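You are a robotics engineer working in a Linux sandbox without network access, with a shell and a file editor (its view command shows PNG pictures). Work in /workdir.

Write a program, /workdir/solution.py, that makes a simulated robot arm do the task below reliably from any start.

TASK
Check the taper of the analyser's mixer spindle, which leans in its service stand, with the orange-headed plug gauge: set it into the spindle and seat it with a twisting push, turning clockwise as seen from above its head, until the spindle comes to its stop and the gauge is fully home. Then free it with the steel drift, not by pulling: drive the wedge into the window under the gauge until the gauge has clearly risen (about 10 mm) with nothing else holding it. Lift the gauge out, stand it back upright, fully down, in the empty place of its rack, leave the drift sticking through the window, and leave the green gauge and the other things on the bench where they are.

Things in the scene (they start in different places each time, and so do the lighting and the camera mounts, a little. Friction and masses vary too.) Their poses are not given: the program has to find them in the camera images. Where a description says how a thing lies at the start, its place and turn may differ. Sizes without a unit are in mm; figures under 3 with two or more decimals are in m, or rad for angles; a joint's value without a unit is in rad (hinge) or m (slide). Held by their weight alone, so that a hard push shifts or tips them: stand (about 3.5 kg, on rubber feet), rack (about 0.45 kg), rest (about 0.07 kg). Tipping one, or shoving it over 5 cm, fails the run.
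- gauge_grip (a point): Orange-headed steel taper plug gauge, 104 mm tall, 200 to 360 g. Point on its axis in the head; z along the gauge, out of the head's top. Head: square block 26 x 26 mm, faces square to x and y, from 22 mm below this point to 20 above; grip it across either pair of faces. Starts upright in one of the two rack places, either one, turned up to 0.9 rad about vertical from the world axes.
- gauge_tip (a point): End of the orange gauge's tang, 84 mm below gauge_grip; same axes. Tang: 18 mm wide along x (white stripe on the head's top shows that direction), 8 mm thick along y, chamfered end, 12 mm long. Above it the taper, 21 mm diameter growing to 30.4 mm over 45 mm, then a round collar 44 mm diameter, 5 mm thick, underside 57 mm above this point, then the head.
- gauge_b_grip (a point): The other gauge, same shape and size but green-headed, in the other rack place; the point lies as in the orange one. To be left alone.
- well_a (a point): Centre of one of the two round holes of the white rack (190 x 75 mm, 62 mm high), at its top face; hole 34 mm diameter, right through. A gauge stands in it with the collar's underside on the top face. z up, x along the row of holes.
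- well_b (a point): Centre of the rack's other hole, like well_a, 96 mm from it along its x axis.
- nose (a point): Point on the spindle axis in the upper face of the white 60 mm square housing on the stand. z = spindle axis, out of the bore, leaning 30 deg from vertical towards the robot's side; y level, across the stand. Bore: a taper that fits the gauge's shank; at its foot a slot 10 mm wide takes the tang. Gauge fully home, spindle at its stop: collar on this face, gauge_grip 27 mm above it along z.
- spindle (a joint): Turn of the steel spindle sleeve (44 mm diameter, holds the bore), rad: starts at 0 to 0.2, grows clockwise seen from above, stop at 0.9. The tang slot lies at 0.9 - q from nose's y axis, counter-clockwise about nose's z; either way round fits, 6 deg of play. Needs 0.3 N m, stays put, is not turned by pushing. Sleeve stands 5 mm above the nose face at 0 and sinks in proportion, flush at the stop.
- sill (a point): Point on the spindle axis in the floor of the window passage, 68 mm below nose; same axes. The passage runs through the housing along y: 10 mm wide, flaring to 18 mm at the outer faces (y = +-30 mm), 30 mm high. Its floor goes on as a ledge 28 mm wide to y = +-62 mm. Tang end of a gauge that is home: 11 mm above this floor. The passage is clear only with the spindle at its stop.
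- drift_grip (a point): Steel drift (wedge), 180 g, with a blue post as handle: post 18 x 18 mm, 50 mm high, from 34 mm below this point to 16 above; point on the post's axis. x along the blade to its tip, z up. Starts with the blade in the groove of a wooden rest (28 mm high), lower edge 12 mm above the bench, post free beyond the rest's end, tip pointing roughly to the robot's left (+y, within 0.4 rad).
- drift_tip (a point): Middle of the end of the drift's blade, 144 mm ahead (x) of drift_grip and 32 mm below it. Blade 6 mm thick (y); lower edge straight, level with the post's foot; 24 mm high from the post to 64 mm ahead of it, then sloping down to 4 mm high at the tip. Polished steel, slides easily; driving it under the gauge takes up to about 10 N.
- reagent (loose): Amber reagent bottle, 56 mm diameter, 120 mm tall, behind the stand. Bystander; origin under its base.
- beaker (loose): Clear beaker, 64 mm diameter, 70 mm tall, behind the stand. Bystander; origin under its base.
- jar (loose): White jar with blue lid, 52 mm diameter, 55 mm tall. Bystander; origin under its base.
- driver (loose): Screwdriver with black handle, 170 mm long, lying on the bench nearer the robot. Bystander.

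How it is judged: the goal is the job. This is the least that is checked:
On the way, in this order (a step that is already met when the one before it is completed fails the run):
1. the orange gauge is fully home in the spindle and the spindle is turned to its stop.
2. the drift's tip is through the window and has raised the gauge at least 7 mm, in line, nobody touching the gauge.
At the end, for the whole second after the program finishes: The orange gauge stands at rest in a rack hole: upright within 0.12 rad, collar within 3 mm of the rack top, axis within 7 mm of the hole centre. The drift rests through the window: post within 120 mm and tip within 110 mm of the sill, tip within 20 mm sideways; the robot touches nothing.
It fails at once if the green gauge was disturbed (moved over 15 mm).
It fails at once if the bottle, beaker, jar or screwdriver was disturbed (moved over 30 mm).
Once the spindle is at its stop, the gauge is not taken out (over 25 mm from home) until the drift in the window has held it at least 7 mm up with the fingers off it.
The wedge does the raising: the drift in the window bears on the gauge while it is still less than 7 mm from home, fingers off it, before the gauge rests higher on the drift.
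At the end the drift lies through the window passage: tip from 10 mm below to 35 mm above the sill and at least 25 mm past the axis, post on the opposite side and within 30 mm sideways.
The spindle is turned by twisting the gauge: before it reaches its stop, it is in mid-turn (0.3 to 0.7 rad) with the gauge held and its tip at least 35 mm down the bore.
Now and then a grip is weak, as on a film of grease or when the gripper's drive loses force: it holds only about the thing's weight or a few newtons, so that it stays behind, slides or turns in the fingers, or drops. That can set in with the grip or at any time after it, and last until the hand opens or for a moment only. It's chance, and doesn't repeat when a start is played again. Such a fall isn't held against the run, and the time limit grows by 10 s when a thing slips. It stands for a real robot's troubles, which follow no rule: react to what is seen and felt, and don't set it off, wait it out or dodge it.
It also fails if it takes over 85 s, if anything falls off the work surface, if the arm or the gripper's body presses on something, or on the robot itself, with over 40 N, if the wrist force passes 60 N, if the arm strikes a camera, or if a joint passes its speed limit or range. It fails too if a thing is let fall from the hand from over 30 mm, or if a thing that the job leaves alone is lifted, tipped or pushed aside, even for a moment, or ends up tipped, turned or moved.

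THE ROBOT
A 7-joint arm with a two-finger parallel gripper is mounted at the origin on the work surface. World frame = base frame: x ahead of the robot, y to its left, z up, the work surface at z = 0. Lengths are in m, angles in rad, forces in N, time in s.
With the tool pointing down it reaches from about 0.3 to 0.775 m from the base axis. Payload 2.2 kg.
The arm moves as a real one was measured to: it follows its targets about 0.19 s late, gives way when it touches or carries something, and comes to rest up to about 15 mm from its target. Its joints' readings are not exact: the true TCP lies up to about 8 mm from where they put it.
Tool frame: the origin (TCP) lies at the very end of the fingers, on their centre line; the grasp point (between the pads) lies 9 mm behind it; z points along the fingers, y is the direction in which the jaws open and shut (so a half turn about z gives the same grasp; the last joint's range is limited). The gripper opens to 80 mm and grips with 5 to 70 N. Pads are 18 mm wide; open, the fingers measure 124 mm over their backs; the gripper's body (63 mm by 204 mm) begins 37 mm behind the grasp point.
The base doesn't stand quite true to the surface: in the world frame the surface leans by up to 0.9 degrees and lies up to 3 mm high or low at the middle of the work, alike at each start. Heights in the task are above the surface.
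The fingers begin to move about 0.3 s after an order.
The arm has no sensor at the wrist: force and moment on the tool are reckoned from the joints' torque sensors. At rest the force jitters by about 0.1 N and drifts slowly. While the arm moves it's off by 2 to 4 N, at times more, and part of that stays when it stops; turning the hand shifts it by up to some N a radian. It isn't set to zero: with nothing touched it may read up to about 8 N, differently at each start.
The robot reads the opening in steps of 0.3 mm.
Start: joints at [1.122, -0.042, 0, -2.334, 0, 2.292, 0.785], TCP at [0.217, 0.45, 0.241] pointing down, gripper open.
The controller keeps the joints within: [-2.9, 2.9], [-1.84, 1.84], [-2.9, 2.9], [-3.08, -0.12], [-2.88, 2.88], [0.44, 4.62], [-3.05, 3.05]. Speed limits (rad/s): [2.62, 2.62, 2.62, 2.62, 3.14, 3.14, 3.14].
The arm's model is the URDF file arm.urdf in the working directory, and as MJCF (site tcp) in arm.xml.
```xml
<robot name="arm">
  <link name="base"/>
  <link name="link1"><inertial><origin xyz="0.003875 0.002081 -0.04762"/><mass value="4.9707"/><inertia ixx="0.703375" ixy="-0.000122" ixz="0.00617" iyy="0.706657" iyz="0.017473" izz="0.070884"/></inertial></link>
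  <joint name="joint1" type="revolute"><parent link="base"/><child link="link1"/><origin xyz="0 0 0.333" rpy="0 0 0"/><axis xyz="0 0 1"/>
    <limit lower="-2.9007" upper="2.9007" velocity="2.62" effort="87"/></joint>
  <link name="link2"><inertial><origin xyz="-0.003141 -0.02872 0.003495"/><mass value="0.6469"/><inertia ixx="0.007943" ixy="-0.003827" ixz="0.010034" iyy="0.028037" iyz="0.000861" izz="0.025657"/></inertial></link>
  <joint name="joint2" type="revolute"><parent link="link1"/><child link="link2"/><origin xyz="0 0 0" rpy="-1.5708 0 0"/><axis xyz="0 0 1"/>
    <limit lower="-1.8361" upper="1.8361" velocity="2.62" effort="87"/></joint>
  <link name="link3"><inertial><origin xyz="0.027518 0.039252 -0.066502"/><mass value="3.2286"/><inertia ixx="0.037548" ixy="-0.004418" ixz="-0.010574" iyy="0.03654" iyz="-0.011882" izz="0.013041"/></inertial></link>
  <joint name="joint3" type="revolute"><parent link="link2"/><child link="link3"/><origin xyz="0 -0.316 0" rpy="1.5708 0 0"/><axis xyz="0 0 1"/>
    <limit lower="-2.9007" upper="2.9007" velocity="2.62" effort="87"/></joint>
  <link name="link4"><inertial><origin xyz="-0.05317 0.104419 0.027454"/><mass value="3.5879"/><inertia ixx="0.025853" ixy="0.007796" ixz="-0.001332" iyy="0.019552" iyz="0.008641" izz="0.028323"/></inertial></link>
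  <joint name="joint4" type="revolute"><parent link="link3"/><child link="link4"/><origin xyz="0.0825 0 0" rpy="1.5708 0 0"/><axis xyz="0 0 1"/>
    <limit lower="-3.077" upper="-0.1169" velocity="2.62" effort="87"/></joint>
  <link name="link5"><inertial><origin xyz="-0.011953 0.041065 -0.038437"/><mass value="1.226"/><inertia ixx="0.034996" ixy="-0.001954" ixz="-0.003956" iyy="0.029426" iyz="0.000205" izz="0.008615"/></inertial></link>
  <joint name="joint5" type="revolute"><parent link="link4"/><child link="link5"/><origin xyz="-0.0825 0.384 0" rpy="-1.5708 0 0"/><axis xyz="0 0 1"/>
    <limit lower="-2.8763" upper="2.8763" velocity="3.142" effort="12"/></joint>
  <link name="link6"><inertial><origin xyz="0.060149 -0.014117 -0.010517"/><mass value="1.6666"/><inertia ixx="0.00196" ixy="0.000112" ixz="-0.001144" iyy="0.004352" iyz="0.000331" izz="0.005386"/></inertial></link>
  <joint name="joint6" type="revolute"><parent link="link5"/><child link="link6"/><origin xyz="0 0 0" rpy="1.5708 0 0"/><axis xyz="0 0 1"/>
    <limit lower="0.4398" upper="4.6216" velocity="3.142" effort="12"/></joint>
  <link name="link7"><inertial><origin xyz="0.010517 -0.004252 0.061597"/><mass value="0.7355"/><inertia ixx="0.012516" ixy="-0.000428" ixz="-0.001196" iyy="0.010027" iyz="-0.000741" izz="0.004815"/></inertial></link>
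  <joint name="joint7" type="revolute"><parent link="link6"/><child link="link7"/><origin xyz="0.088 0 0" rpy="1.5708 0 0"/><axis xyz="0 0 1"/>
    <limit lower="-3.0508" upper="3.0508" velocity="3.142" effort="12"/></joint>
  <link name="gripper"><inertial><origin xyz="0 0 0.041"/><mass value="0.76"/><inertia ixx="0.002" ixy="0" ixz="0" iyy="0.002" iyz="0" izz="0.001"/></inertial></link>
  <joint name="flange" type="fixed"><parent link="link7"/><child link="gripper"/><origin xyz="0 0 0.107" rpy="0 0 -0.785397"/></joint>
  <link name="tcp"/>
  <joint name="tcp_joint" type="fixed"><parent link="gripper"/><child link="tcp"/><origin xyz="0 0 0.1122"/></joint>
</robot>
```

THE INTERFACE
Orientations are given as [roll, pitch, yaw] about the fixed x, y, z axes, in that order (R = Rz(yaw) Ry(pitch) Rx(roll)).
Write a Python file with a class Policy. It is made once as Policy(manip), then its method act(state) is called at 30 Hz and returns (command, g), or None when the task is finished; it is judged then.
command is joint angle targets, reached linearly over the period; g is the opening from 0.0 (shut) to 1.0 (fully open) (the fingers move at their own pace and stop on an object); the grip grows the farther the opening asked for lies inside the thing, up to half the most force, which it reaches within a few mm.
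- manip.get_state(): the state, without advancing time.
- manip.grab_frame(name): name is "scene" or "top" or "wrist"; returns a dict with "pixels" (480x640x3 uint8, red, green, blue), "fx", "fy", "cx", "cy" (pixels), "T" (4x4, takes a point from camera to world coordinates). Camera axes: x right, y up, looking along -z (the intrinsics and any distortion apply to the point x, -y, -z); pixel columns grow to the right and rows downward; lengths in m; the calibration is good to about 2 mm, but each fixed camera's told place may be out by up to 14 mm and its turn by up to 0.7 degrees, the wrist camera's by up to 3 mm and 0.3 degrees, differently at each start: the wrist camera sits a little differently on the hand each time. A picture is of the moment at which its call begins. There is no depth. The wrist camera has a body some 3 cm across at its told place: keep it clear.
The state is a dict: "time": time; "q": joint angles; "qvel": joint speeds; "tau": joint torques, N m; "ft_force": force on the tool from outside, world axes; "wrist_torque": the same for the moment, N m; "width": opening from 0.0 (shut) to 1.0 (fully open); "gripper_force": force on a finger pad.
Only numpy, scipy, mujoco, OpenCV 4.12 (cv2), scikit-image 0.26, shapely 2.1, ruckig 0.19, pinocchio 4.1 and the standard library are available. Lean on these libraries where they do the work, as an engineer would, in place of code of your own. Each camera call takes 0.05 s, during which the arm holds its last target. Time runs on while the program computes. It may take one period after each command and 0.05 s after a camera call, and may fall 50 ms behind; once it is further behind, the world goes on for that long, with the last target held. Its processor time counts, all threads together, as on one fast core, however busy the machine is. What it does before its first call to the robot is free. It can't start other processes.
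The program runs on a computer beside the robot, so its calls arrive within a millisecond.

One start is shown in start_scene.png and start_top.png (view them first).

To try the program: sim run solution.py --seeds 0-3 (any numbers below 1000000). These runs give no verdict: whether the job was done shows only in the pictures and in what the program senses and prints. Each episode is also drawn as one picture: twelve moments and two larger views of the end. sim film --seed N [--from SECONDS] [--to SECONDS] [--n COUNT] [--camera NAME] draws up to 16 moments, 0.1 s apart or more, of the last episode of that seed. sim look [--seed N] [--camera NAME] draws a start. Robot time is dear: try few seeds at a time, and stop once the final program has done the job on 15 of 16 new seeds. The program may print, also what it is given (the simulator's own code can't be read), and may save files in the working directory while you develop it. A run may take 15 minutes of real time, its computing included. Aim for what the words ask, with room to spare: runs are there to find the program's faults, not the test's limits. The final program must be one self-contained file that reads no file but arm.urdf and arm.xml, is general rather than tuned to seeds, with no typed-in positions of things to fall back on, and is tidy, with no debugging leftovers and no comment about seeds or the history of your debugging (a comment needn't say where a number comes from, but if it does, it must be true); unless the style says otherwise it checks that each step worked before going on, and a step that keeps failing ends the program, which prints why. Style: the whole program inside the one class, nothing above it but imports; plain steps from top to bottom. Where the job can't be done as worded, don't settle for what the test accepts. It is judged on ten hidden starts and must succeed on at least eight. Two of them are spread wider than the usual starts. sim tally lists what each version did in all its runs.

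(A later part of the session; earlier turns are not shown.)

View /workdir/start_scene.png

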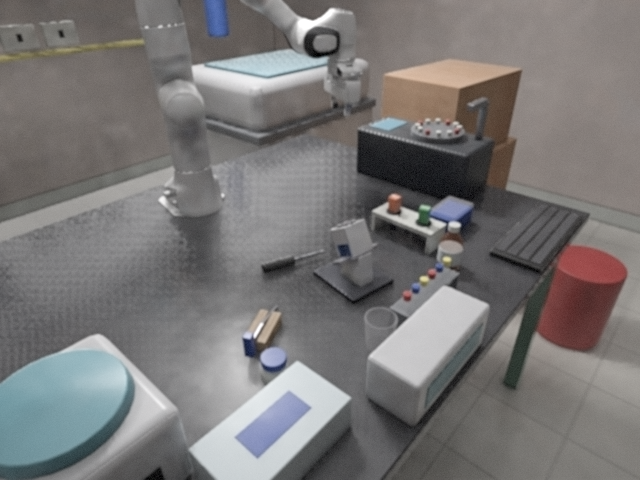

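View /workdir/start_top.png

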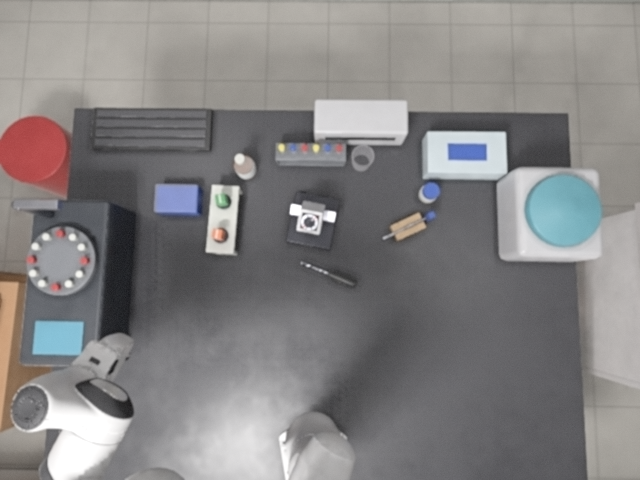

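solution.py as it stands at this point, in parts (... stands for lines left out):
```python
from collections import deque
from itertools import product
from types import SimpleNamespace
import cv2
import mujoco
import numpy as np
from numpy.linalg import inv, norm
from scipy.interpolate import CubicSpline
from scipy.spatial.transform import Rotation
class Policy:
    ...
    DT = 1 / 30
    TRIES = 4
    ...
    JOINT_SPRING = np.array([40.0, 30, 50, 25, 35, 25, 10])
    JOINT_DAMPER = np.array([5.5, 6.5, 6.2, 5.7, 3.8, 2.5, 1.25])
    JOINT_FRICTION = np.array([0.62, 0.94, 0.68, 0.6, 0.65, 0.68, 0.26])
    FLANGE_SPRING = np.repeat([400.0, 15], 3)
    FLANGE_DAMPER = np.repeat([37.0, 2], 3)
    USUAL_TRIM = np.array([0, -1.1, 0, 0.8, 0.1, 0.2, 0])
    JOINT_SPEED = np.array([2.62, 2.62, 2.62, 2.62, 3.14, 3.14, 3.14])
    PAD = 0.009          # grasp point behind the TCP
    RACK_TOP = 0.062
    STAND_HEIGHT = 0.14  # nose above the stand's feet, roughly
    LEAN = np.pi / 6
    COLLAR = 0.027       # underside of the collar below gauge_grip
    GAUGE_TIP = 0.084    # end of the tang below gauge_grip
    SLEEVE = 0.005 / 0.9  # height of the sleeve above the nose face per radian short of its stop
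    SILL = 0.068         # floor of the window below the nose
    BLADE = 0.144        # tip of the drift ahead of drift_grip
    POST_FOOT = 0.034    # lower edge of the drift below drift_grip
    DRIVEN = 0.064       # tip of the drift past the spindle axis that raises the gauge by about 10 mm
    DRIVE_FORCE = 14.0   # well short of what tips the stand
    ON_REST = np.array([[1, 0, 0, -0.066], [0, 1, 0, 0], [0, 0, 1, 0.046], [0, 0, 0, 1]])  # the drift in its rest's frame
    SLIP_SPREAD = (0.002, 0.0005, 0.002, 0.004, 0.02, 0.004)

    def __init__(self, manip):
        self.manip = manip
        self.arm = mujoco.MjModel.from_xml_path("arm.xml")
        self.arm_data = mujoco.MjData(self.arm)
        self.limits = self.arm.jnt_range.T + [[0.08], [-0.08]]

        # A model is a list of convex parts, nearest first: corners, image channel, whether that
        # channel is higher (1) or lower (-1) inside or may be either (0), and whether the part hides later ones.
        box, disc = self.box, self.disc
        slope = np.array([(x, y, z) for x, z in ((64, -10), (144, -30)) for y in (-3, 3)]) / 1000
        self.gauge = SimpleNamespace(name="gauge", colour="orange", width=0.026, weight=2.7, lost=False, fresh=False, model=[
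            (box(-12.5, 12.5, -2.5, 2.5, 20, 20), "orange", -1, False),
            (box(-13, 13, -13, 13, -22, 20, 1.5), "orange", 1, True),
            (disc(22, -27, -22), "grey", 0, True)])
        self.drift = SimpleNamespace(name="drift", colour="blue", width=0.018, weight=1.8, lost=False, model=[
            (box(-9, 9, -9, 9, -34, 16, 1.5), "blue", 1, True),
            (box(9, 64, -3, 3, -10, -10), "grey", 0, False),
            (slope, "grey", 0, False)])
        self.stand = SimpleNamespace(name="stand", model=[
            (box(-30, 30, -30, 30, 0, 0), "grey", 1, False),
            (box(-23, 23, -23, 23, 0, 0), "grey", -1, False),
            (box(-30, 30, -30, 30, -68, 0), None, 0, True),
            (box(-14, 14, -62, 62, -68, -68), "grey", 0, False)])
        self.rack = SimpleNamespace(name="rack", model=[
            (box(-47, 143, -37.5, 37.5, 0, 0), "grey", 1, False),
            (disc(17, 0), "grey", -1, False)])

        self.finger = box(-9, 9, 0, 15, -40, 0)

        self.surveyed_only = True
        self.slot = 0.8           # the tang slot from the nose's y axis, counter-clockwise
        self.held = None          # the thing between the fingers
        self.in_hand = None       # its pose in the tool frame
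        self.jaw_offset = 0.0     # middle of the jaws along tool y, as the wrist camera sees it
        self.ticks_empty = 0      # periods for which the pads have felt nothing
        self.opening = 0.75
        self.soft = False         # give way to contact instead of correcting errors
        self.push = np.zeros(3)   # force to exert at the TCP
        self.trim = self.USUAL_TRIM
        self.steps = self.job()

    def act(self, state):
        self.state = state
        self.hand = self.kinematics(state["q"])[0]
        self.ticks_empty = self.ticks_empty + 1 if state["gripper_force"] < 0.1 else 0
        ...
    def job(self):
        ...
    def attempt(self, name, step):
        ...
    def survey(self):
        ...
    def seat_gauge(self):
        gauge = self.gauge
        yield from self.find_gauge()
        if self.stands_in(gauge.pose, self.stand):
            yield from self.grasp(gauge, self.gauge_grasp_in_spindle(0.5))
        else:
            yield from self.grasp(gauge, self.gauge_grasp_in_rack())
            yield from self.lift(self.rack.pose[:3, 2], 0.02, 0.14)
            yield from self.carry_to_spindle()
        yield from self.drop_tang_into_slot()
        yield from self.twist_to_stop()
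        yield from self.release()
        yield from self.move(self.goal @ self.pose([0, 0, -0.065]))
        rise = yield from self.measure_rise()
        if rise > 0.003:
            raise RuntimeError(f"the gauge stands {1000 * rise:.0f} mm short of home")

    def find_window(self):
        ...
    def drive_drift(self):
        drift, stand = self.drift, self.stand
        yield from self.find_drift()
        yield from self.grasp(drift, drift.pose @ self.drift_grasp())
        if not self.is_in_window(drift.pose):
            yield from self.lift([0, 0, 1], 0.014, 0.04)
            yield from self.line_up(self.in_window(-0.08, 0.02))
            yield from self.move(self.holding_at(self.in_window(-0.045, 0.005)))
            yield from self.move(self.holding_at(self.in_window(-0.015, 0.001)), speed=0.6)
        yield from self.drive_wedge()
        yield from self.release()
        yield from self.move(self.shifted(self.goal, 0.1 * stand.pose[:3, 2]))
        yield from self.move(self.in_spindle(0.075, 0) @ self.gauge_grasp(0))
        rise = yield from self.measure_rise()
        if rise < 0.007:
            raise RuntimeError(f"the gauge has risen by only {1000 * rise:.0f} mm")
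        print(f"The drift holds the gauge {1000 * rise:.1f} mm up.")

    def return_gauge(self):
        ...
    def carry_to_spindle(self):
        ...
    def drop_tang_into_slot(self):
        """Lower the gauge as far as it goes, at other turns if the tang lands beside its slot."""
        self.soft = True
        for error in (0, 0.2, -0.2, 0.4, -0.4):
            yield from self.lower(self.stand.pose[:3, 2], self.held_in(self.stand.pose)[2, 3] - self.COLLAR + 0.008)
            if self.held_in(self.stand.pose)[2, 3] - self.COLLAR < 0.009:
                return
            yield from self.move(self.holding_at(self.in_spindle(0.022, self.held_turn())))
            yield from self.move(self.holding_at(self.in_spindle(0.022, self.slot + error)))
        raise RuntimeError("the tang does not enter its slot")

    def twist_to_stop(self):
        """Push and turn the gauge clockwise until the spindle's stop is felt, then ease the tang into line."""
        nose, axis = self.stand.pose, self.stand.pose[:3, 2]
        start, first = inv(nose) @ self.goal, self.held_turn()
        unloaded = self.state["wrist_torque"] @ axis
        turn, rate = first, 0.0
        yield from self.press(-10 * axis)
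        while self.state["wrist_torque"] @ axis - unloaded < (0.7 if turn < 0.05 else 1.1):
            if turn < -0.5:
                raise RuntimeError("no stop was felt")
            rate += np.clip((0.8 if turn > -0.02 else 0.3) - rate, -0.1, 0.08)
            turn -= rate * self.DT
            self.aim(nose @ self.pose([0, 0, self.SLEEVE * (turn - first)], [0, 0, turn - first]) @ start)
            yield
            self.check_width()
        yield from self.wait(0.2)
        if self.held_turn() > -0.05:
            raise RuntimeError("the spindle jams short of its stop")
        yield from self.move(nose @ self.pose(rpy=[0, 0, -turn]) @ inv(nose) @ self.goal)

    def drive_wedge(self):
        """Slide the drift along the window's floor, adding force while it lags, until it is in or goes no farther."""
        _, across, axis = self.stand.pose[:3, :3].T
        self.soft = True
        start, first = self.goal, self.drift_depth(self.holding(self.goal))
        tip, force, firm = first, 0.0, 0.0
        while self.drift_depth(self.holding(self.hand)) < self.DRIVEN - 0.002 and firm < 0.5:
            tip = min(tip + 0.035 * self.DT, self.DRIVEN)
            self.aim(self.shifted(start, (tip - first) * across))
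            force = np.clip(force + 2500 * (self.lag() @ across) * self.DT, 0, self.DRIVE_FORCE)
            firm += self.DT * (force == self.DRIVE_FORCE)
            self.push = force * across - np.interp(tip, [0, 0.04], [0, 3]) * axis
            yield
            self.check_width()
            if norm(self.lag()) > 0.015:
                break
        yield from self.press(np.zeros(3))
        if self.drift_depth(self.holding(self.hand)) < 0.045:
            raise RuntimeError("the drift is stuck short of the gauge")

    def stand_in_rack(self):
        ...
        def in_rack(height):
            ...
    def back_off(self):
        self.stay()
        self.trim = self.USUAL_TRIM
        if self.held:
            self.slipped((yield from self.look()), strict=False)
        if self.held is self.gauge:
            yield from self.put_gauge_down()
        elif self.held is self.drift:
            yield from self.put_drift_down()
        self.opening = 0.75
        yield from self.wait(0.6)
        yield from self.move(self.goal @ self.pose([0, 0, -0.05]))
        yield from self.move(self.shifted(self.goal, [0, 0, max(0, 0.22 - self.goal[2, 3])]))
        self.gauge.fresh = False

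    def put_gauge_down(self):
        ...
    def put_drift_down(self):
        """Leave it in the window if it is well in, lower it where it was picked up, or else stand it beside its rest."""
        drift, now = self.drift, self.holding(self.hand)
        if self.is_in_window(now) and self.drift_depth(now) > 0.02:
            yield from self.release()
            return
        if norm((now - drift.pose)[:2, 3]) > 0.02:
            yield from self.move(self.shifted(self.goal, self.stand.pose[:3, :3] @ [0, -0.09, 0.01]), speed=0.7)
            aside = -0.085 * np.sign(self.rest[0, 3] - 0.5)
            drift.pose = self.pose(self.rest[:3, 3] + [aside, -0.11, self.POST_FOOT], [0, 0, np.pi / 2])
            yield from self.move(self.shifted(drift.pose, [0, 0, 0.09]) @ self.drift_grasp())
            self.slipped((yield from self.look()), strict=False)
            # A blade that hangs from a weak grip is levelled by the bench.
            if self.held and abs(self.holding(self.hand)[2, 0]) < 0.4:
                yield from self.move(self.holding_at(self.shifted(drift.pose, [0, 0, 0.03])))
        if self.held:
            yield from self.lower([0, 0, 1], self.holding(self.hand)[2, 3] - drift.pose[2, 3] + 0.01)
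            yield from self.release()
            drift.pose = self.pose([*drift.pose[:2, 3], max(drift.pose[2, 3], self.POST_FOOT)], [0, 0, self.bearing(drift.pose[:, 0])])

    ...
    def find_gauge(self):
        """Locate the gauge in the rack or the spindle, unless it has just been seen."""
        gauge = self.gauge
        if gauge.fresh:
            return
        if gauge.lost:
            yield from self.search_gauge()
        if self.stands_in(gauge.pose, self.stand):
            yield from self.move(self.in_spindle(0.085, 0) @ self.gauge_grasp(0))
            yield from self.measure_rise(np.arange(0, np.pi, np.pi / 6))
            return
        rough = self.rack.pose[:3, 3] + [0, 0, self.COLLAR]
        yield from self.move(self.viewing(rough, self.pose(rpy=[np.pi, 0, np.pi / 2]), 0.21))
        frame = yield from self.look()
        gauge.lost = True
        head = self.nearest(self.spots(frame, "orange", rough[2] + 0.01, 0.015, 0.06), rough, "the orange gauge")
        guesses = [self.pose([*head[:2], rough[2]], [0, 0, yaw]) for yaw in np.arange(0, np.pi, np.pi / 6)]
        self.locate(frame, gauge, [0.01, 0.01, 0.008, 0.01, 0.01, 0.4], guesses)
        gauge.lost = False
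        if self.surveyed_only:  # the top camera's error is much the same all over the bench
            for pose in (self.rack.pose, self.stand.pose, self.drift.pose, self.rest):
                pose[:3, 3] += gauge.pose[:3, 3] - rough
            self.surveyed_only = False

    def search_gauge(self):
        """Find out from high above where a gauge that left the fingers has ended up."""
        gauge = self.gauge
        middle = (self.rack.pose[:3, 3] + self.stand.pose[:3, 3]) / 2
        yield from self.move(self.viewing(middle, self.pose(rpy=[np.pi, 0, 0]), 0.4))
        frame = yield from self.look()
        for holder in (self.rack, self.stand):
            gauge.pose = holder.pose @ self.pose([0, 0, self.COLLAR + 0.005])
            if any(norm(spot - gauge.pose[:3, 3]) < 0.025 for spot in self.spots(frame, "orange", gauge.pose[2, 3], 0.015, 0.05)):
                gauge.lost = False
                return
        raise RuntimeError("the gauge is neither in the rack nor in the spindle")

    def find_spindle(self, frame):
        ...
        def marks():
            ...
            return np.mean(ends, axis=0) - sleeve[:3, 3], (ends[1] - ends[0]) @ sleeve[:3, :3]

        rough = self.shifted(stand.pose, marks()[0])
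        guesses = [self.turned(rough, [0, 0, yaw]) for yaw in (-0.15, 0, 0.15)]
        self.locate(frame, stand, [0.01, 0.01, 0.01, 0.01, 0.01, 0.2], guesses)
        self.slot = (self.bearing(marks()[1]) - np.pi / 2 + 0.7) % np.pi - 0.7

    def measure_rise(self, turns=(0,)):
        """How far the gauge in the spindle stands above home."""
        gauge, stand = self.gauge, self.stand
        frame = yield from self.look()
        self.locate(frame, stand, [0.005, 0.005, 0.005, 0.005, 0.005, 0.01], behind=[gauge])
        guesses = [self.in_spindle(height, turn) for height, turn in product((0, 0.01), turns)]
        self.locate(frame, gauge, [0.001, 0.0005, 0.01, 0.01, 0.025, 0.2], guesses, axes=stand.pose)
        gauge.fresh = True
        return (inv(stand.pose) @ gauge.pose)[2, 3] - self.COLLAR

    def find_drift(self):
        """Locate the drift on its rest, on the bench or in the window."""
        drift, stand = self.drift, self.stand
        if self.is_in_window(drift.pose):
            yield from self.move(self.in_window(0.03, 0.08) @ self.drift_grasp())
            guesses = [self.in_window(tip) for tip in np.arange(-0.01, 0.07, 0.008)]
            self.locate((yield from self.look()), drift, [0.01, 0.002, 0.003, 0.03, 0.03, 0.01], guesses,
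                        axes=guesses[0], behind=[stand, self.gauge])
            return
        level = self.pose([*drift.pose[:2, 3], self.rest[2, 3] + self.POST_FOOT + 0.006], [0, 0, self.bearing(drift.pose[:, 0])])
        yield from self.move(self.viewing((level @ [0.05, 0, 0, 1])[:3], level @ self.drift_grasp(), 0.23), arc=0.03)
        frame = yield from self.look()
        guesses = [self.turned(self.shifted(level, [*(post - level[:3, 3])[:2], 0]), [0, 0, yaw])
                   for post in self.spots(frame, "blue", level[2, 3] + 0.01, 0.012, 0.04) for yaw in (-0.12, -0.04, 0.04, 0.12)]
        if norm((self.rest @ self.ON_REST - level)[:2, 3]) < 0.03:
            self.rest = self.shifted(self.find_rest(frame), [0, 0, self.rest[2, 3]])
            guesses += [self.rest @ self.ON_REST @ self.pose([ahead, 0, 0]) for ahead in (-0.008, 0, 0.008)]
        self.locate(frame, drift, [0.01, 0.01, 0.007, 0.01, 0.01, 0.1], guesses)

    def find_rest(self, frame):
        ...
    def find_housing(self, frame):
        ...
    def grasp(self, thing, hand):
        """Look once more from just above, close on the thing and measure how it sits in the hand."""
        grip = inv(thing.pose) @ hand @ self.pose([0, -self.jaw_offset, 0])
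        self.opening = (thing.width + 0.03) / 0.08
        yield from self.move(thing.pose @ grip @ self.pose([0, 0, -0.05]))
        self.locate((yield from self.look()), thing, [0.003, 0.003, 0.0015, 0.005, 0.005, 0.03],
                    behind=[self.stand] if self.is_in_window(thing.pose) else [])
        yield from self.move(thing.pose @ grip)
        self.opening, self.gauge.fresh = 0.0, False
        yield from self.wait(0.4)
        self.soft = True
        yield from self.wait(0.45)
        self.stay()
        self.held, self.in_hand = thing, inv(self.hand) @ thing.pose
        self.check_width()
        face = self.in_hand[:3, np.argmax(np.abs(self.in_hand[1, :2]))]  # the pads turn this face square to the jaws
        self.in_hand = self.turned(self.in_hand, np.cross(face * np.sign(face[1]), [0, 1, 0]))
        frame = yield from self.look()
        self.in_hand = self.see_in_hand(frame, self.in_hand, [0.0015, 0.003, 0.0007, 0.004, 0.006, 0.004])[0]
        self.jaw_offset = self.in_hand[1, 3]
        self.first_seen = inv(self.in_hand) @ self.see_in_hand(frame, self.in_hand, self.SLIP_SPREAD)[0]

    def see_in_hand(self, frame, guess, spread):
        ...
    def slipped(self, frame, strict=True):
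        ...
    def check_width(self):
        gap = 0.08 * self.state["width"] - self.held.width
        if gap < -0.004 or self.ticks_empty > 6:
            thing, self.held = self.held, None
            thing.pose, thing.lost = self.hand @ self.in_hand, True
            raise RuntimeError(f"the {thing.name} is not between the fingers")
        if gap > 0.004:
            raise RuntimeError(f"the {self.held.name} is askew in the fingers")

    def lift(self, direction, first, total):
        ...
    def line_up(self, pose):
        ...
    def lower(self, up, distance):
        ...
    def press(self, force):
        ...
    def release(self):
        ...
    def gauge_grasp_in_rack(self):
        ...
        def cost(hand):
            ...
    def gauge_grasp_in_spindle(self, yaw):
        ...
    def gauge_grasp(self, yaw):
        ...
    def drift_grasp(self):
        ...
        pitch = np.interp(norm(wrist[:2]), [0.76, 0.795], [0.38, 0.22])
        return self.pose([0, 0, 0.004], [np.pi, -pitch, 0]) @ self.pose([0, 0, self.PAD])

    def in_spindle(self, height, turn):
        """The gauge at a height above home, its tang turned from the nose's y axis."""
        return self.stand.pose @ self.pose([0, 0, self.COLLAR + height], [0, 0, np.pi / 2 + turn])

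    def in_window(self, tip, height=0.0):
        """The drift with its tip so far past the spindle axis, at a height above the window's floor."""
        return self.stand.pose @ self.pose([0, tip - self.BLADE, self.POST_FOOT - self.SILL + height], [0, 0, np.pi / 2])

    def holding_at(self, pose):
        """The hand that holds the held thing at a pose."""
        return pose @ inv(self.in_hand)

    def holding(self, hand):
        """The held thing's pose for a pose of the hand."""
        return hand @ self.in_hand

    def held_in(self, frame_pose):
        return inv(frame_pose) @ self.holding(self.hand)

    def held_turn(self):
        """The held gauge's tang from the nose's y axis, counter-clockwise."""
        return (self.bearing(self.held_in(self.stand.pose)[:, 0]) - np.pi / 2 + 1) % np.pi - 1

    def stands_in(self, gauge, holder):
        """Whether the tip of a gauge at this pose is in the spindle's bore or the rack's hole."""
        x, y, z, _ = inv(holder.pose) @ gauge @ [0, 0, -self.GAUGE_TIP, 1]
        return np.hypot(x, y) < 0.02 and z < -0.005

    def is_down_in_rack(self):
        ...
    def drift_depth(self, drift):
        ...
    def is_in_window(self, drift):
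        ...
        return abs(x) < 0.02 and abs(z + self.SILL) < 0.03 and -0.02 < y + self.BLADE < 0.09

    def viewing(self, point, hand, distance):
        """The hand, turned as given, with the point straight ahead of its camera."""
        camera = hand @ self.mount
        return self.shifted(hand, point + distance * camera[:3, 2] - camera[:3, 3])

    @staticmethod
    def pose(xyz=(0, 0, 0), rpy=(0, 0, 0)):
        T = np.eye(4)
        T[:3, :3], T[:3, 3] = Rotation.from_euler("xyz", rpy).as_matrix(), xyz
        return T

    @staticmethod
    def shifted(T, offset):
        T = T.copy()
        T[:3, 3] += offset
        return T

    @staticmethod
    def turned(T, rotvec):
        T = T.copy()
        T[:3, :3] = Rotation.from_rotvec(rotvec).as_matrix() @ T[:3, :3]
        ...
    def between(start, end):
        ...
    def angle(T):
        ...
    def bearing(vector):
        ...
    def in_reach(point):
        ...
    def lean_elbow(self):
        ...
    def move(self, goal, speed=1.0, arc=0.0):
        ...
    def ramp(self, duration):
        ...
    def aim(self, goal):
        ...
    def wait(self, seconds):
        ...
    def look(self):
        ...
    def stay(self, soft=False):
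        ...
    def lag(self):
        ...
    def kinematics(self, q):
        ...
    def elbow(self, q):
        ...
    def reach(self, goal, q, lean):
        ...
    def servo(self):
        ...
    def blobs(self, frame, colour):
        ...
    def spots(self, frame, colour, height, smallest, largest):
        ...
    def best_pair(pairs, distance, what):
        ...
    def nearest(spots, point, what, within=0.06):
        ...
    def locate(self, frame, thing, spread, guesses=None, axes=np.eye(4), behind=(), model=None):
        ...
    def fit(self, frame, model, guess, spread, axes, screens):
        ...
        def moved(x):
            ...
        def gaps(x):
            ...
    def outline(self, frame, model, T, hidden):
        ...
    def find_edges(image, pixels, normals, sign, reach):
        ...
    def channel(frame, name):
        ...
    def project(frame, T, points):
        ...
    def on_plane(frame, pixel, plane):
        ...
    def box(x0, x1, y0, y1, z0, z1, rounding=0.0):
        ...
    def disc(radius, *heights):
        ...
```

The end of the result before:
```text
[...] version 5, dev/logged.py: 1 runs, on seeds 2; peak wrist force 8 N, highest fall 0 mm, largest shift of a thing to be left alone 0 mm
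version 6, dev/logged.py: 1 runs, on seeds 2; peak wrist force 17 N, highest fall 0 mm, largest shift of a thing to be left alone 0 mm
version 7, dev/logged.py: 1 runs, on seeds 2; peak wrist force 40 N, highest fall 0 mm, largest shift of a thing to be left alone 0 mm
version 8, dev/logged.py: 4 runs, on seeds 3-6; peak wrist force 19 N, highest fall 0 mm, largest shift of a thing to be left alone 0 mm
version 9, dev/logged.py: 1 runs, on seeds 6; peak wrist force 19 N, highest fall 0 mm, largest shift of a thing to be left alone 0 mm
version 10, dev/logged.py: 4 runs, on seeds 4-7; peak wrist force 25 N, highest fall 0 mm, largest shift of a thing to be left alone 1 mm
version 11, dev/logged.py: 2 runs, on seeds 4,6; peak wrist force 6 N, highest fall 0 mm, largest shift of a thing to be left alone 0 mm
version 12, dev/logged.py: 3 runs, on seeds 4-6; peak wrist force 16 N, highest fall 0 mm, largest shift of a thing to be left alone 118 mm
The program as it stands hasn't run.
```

```bash
cd /workdir && cp solution.py dev/v2.py && python3 - <<'EOF'
s=open('solution.py').read()
def rep(a,b,n=1):
    global s
    assert s.count(a)==n,(a,s.count(a))
    s=s.replace(a,b)
rep('''    DRIVEN = 0.064       # tip of the drift past the spindle axis that raises the gauge by about 10 mm
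''','''    DRIVEN = 0.064       # farthest that the drift's tip is driven past the spindle axis
''')
rep('''name="gauge", colour="orange", width=0.026, weight=2.7, lost=False, fresh=False, model''','''name="gauge", width=0.026, weight=2.7, model''')
rep('''name="drift", colour="blue", width=0.018, weight=1.8, lost=False, model''','''name="drift", width=0.018, weight=1.8, model''')
rep('''            (disc(17, 0), "grey", -1, False)])

        self.finger''','''            (disc(17, 0), "grey", -1, False)])
        self.finger''')
rep('''        self.surveyed_only = True
        self.slot = 0.8           # the tang slot from the nose's y axis, counter-clockwise
        self.held = None          # the thing between the fingers
        self.in_hand = None       # its pose in the tool frame
        self.jaw_offset = 0.0     # middle of the jaws along tool y, as the wrist camera sees it
        self.ticks_empty = 0      # periods for which the pads have felt nothing
        self.opening = 0.75
        self.soft = False         # give way to contact instead of correcting errors
        self.push = np.zeros(3)   # force to exert at the TCP
        self.trim = self.USUAL_TRIM
''','''        self.surveyed_only = True    # all poses are still those from the top camera
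        self.gauge_measured = False  # the gauge was measured in the spindle and not touched since
        self.gauge_lost = False      # the gauge has left the fingers or is not where it was expected
        self.slot = None             # the tang slot from the nose's y axis, counter-clockwise
        self.held = None             # the thing between the fingers
        self.in_hand = None          # its pose in the tool frame
        self.first_seen = None       # how the slip check saw it, relative to that pose, when it was gripped
        self.jaw_offset = 0.0        # middle of the jaws along tool y, as the wrist camera sees it
        self.ticks_empty = 0         # periods for which the pads have felt nothing
        self.opening = 0.75
        self.soft = False            # give way to contact instead of correcting errors
        self.push = np.zeros(3)      # force to exert at the TCP
        self.trim = self.USUAL_TRIM  # joint torques that cancel the arm's standing error
''')
rep('''        yield from self.twist_to_stop()
        yield from self.release()
        yield from self.move(self.goal @ self.pose([0, 0, -0.065]))
        rise = yield from self.measure_rise()
        if rise > 0.003:
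            raise RuntimeError(f"the gauge stands {1000 * rise:.0f} mm short of home")
''','''        stop_felt = yield from self.twist_to_stop()
        yield from self.release()
        yield from self.move(self.goal @ self.pose([0, 0, -0.065]))
        rise = yield from self.measure_rise(turns=(-0.1, 0.3, 0.7))
        if rise > 0.003:
            raise RuntimeError(f"the gauge stands {1000 * rise:.0f} mm short of home")
        # At the stop, the play of its slot leaves the tang about 0.1 rad past the nose's y axis.
        if self.tang_turn(gauge.pose) > (-0.04 if stop_felt else -0.1):
            raise RuntimeError("the spindle is short of its stop")
''')
rep('''        if not self.is_in_window(drift.pose):
            yield from self.lift([0, 0, 1], 0.014, 0.04)
''','''        if self.is_in_window(drift.pose):
            self.soft = True
            yield from self.move(self.holding_at(self.in_window(self.drift_depth(drift.pose))), speed=0.6)
        else:
            yield from self.lift([0, 0, 1], 0.014, self.CLEAR_OF_REST - drift.pose[2, 3])
''')
rep('''    ON_REST =''','''    CLEAR_OF_REST = 0.17  # height of drift_grip at which even a blade hanging from a weak grip clears the rest
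    ON_REST =''')
rep('''        yield from self.drive_wedge()
''','''        fully_in = yield from self.drive_wedge()
''')
rep('''        if rise < 0.007:
''','''        if rise < (0.007 if fully_in else 0.0085):
''')
rep('''            yield from self.move(self.holding_at(self.in_spindle(0.022, self.held_turn())))
''','''            yield from self.move(self.holding_at(self.in_spindle(0.022, self.tang_turn(self.holding(self.hand)))))
''')
a=s.index('    def twist_to_stop'); b=s.index('    def drive_wedge')
s=s[:a]+'''    def twist_to_stop(self):
        """Push and turn the gauge clockwise to the spindle's stop. Returns whether the stop was felt."""
        nose, axis = self.stand.pose, self.stand.pose[:3, 2]
        start, first = inv(nose) @ self.goal, self.tang_turn(self.holding(self.hand))
        unloaded = self.state["wrist_torque"] @ axis
        turn, rate, stop_felt = first, 0.0, False
        yield from self.press(-10 * axis)
        while turn > -0.45 and not stop_felt:
            rate += np.clip((0.8 if turn > -0.02 else 0.3) - rate, -0.1, 0.08)
            turn -= rate * self.DT
            self.aim(nose @ self.pose([0, 0, self.SLEEVE * (turn - first)], [0, 0, turn - first]) @ start)
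            yield
            self.check_width()
            stop_felt = self.state["wrist_torque"] @ axis - unloaded > (0.7 if turn < -0.2 else 1.1)
        yield from self.wait(0.2)
        return stop_felt

'''+s[b:]
rep('''        """Slide the drift along the window's floor, adding force while it lags, until it is in or goes no farther."""
''','''        """Slide the drift along the window's floor, adding force while it lags. Returns whether it goes no farther."""
''')
rep('''            raise RuntimeError("the drift is stuck short of the gauge")
''','''            raise RuntimeError("the drift is stuck short of the gauge")
        return firm >= 0.5
''')
rep('''        self.gauge.fresh = False

''','''        self.gauge_measured = False

''')
a=s.index('        if norm((now - drift.pose)[:2, 3]) > 0.02:'); b=s.index('        if self.held:\n            yield from self.lower([0, 0, 1]')
s=s[:a]+'''        if norm((now - drift.pose)[:2, 3]) > 0.02:
            yield from self.move(self.shifted(self.goal, -max(self.drift_depth(now) + 0.07, 0) * self.stand.pose[:3, 1]), speed=0.7)
            yield from self.move(self.shifted(self.goal, [0, 0, self.CLEAR_OF_REST + 0.01 - now[2, 3]]))
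            aside = -0.085 * np.sign(self.rest[0, 3] - 0.5)
            drift.pose = self.pose(self.rest[:3, 3] + [aside, -0.11, self.POST_FOOT], [0, 0, np.pi / 2])
            yield from self.move(self.shifted(drift.pose, [0, 0, self.CLEAR_OF_REST - 0.02]) @ self.drift_grasp())
            self.slipped((yield from self.look()), strict=False)
            above, self.soft = self.shifted(drift.pose, [0, 0, 0.025]), True
            if self.held:  # a blade that hangs steeply from a weak grip is levelled by the bench
                hangs = abs(self.holding(self.hand)[2, 0]) > 0.4
                yield from self.move(above @ self.drift_grasp() if hangs else self.holding_at(above), speed=0.6)
'''+s[b:]
rep('''        if gauge.fresh:
            return
        if gauge.lost:
''','''        if self.gauge_measured:
            return
        if self.gauge_lost:
''')
rep('''        gauge.lost = True
''','''        self.gauge_lost = True
''')
rep('''        gauge.lost = False
        if self.surveyed''','''        self.gauge_lost = False
        if self.surveyed''')
rep('''                gauge.lost = False
''','''                self.gauge_lost = False
''')
rep('''"the gauge is neither in the rack nor in the spindle"''','''"the gauge is neither in the rack nor in the spindle, and may have fallen on the bench"''')
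rep('turns=(0,)','turns=(-0.1,)')
rep('gauge.fresh = True','self.gauge_measured = True')
rep('self.opening, self.gauge.fresh = 0.0, False','self.opening, self.gauge_measured = 0.0, False')
rep('''            thing.pose, thing.lost = self.hand @ self.in_hand, True
''','''            thing.pose, self.gauge_lost = self.holding(self.hand), thing is self.gauge
''')
rep('''            guesses = [self.in_window(tip) for tip in np.arange(-0.01, 0.07, 0.008)]
            self.locate((yield from self.look()), drift, [0.01, 0.002, 0.003, 0.03, 0.03, 0.01], guesses,
''','''            guesses = [self.in_window(tip, skew=skew) for tip, skew in product(np.arange(-0.01, 0.07, 0.01), (0, -0.05, -0.1))]
            self.locate((yield from self.look()), drift, [0.01, 0.005, 0.005, 0.06, 0.06, 0.04], guesses,
''')
rep('''    def in_window(self, tip, height=0.0):
        """The drift with its tip so far past the spindle axis, at a height above the window's floor."""
        return self.stand.pose @ self.pose([0, tip - self.BLADE, self.POST_FOOT - self.SILL + height], [0, 0, np.pi / 2])
''','''    def in_window(self, tip, height=0.0, skew=0.0):
        """The drift with its tip so far past the spindle axis, at a height above the window's floor."""
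        passage = self.stand.pose @ self.pose([0, 0, -self.SILL], [0, 0, np.pi / 2 + skew])
        return passage @ self.pose([tip - self.BLADE, 0, self.POST_FOOT + height])
''')
rep('''    def held_turn(self):
        """The held gauge's tang from the nose's y axis, counter-clockwise."""
        return (self.bearing(self.held_in(self.stand.pose)[:, 0]) - np.pi / 2 + 1) % np.pi - 1
''','''    def tang_turn(self, gauge):
        """The tang of a gauge at this pose from the nose's y axis, counter-clockwise."""
        return (self.bearing((inv(self.stand.pose) @ gauge)[:, 0]) - np.pi / 2 + 1) % np.pi - 1
''')
rep('''    @staticmethod
    def angle(T):
        return Rotation.from_matrix(T[:3, :3]).magnitude()

''','')
open('solution.py','w').write(s)
EOF
grep -n "self.angle\|held_turn\|\.fresh\|\.lost\|\.colour" solution.py dev/wrap.py; python3 -c "import solution"; cat dev/show.py
```

```text
import sys,pickle,cv2,numpy as np;sys.path.insert(0,'.');sys.path.insert(0,'dev')
from solution import Policy
from vis import draw
P=Policy(None);ims=[]
for arg in sys.argv[1:]:
    tag,_,ids=arg.partition(':');log,fr=pickle.load(open(f'data/run_{tag}.pkl','rb'))
    ids=[int(i) for i in ids.split(',')] if ids else range(2,len(fr))
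    for i in ids:
        f=fr[i];im=f['pixels'][...,::-1].copy();best={}
        for nm,g,sp,ax,T,sc in f['fits']:
            if sc>=best.get(nm,(0,-1))[1]:best[nm]=(T,sc)
        for nm,(T,sc) in best.items():
            if nm!='?':draw(P,f,getattr(P,nm).model,T,im,1)
        cv2.putText(im,f"{tag} #{i} t={f['t']:.1f} "+' '.join(f'{n} {b[1]:.2f}' for n,b in best.items()),(5,18),0,.55,(0,255,255),2);ims.append(im)
W=min(len(ims),3 if len(ims)<=9 else 4)
while len(ims)%W:ims.append(ims[0]*0)
im=np.vstack([np.hstack(ims[i:i+W]) for i in range(0,len(ims),W)])
if W==4:im=cv2.resize(im,None,fx=.78,fy=.78,interpolation=cv2.INTER_AREA)
cv2.imwrite('data/v.png',im)
```

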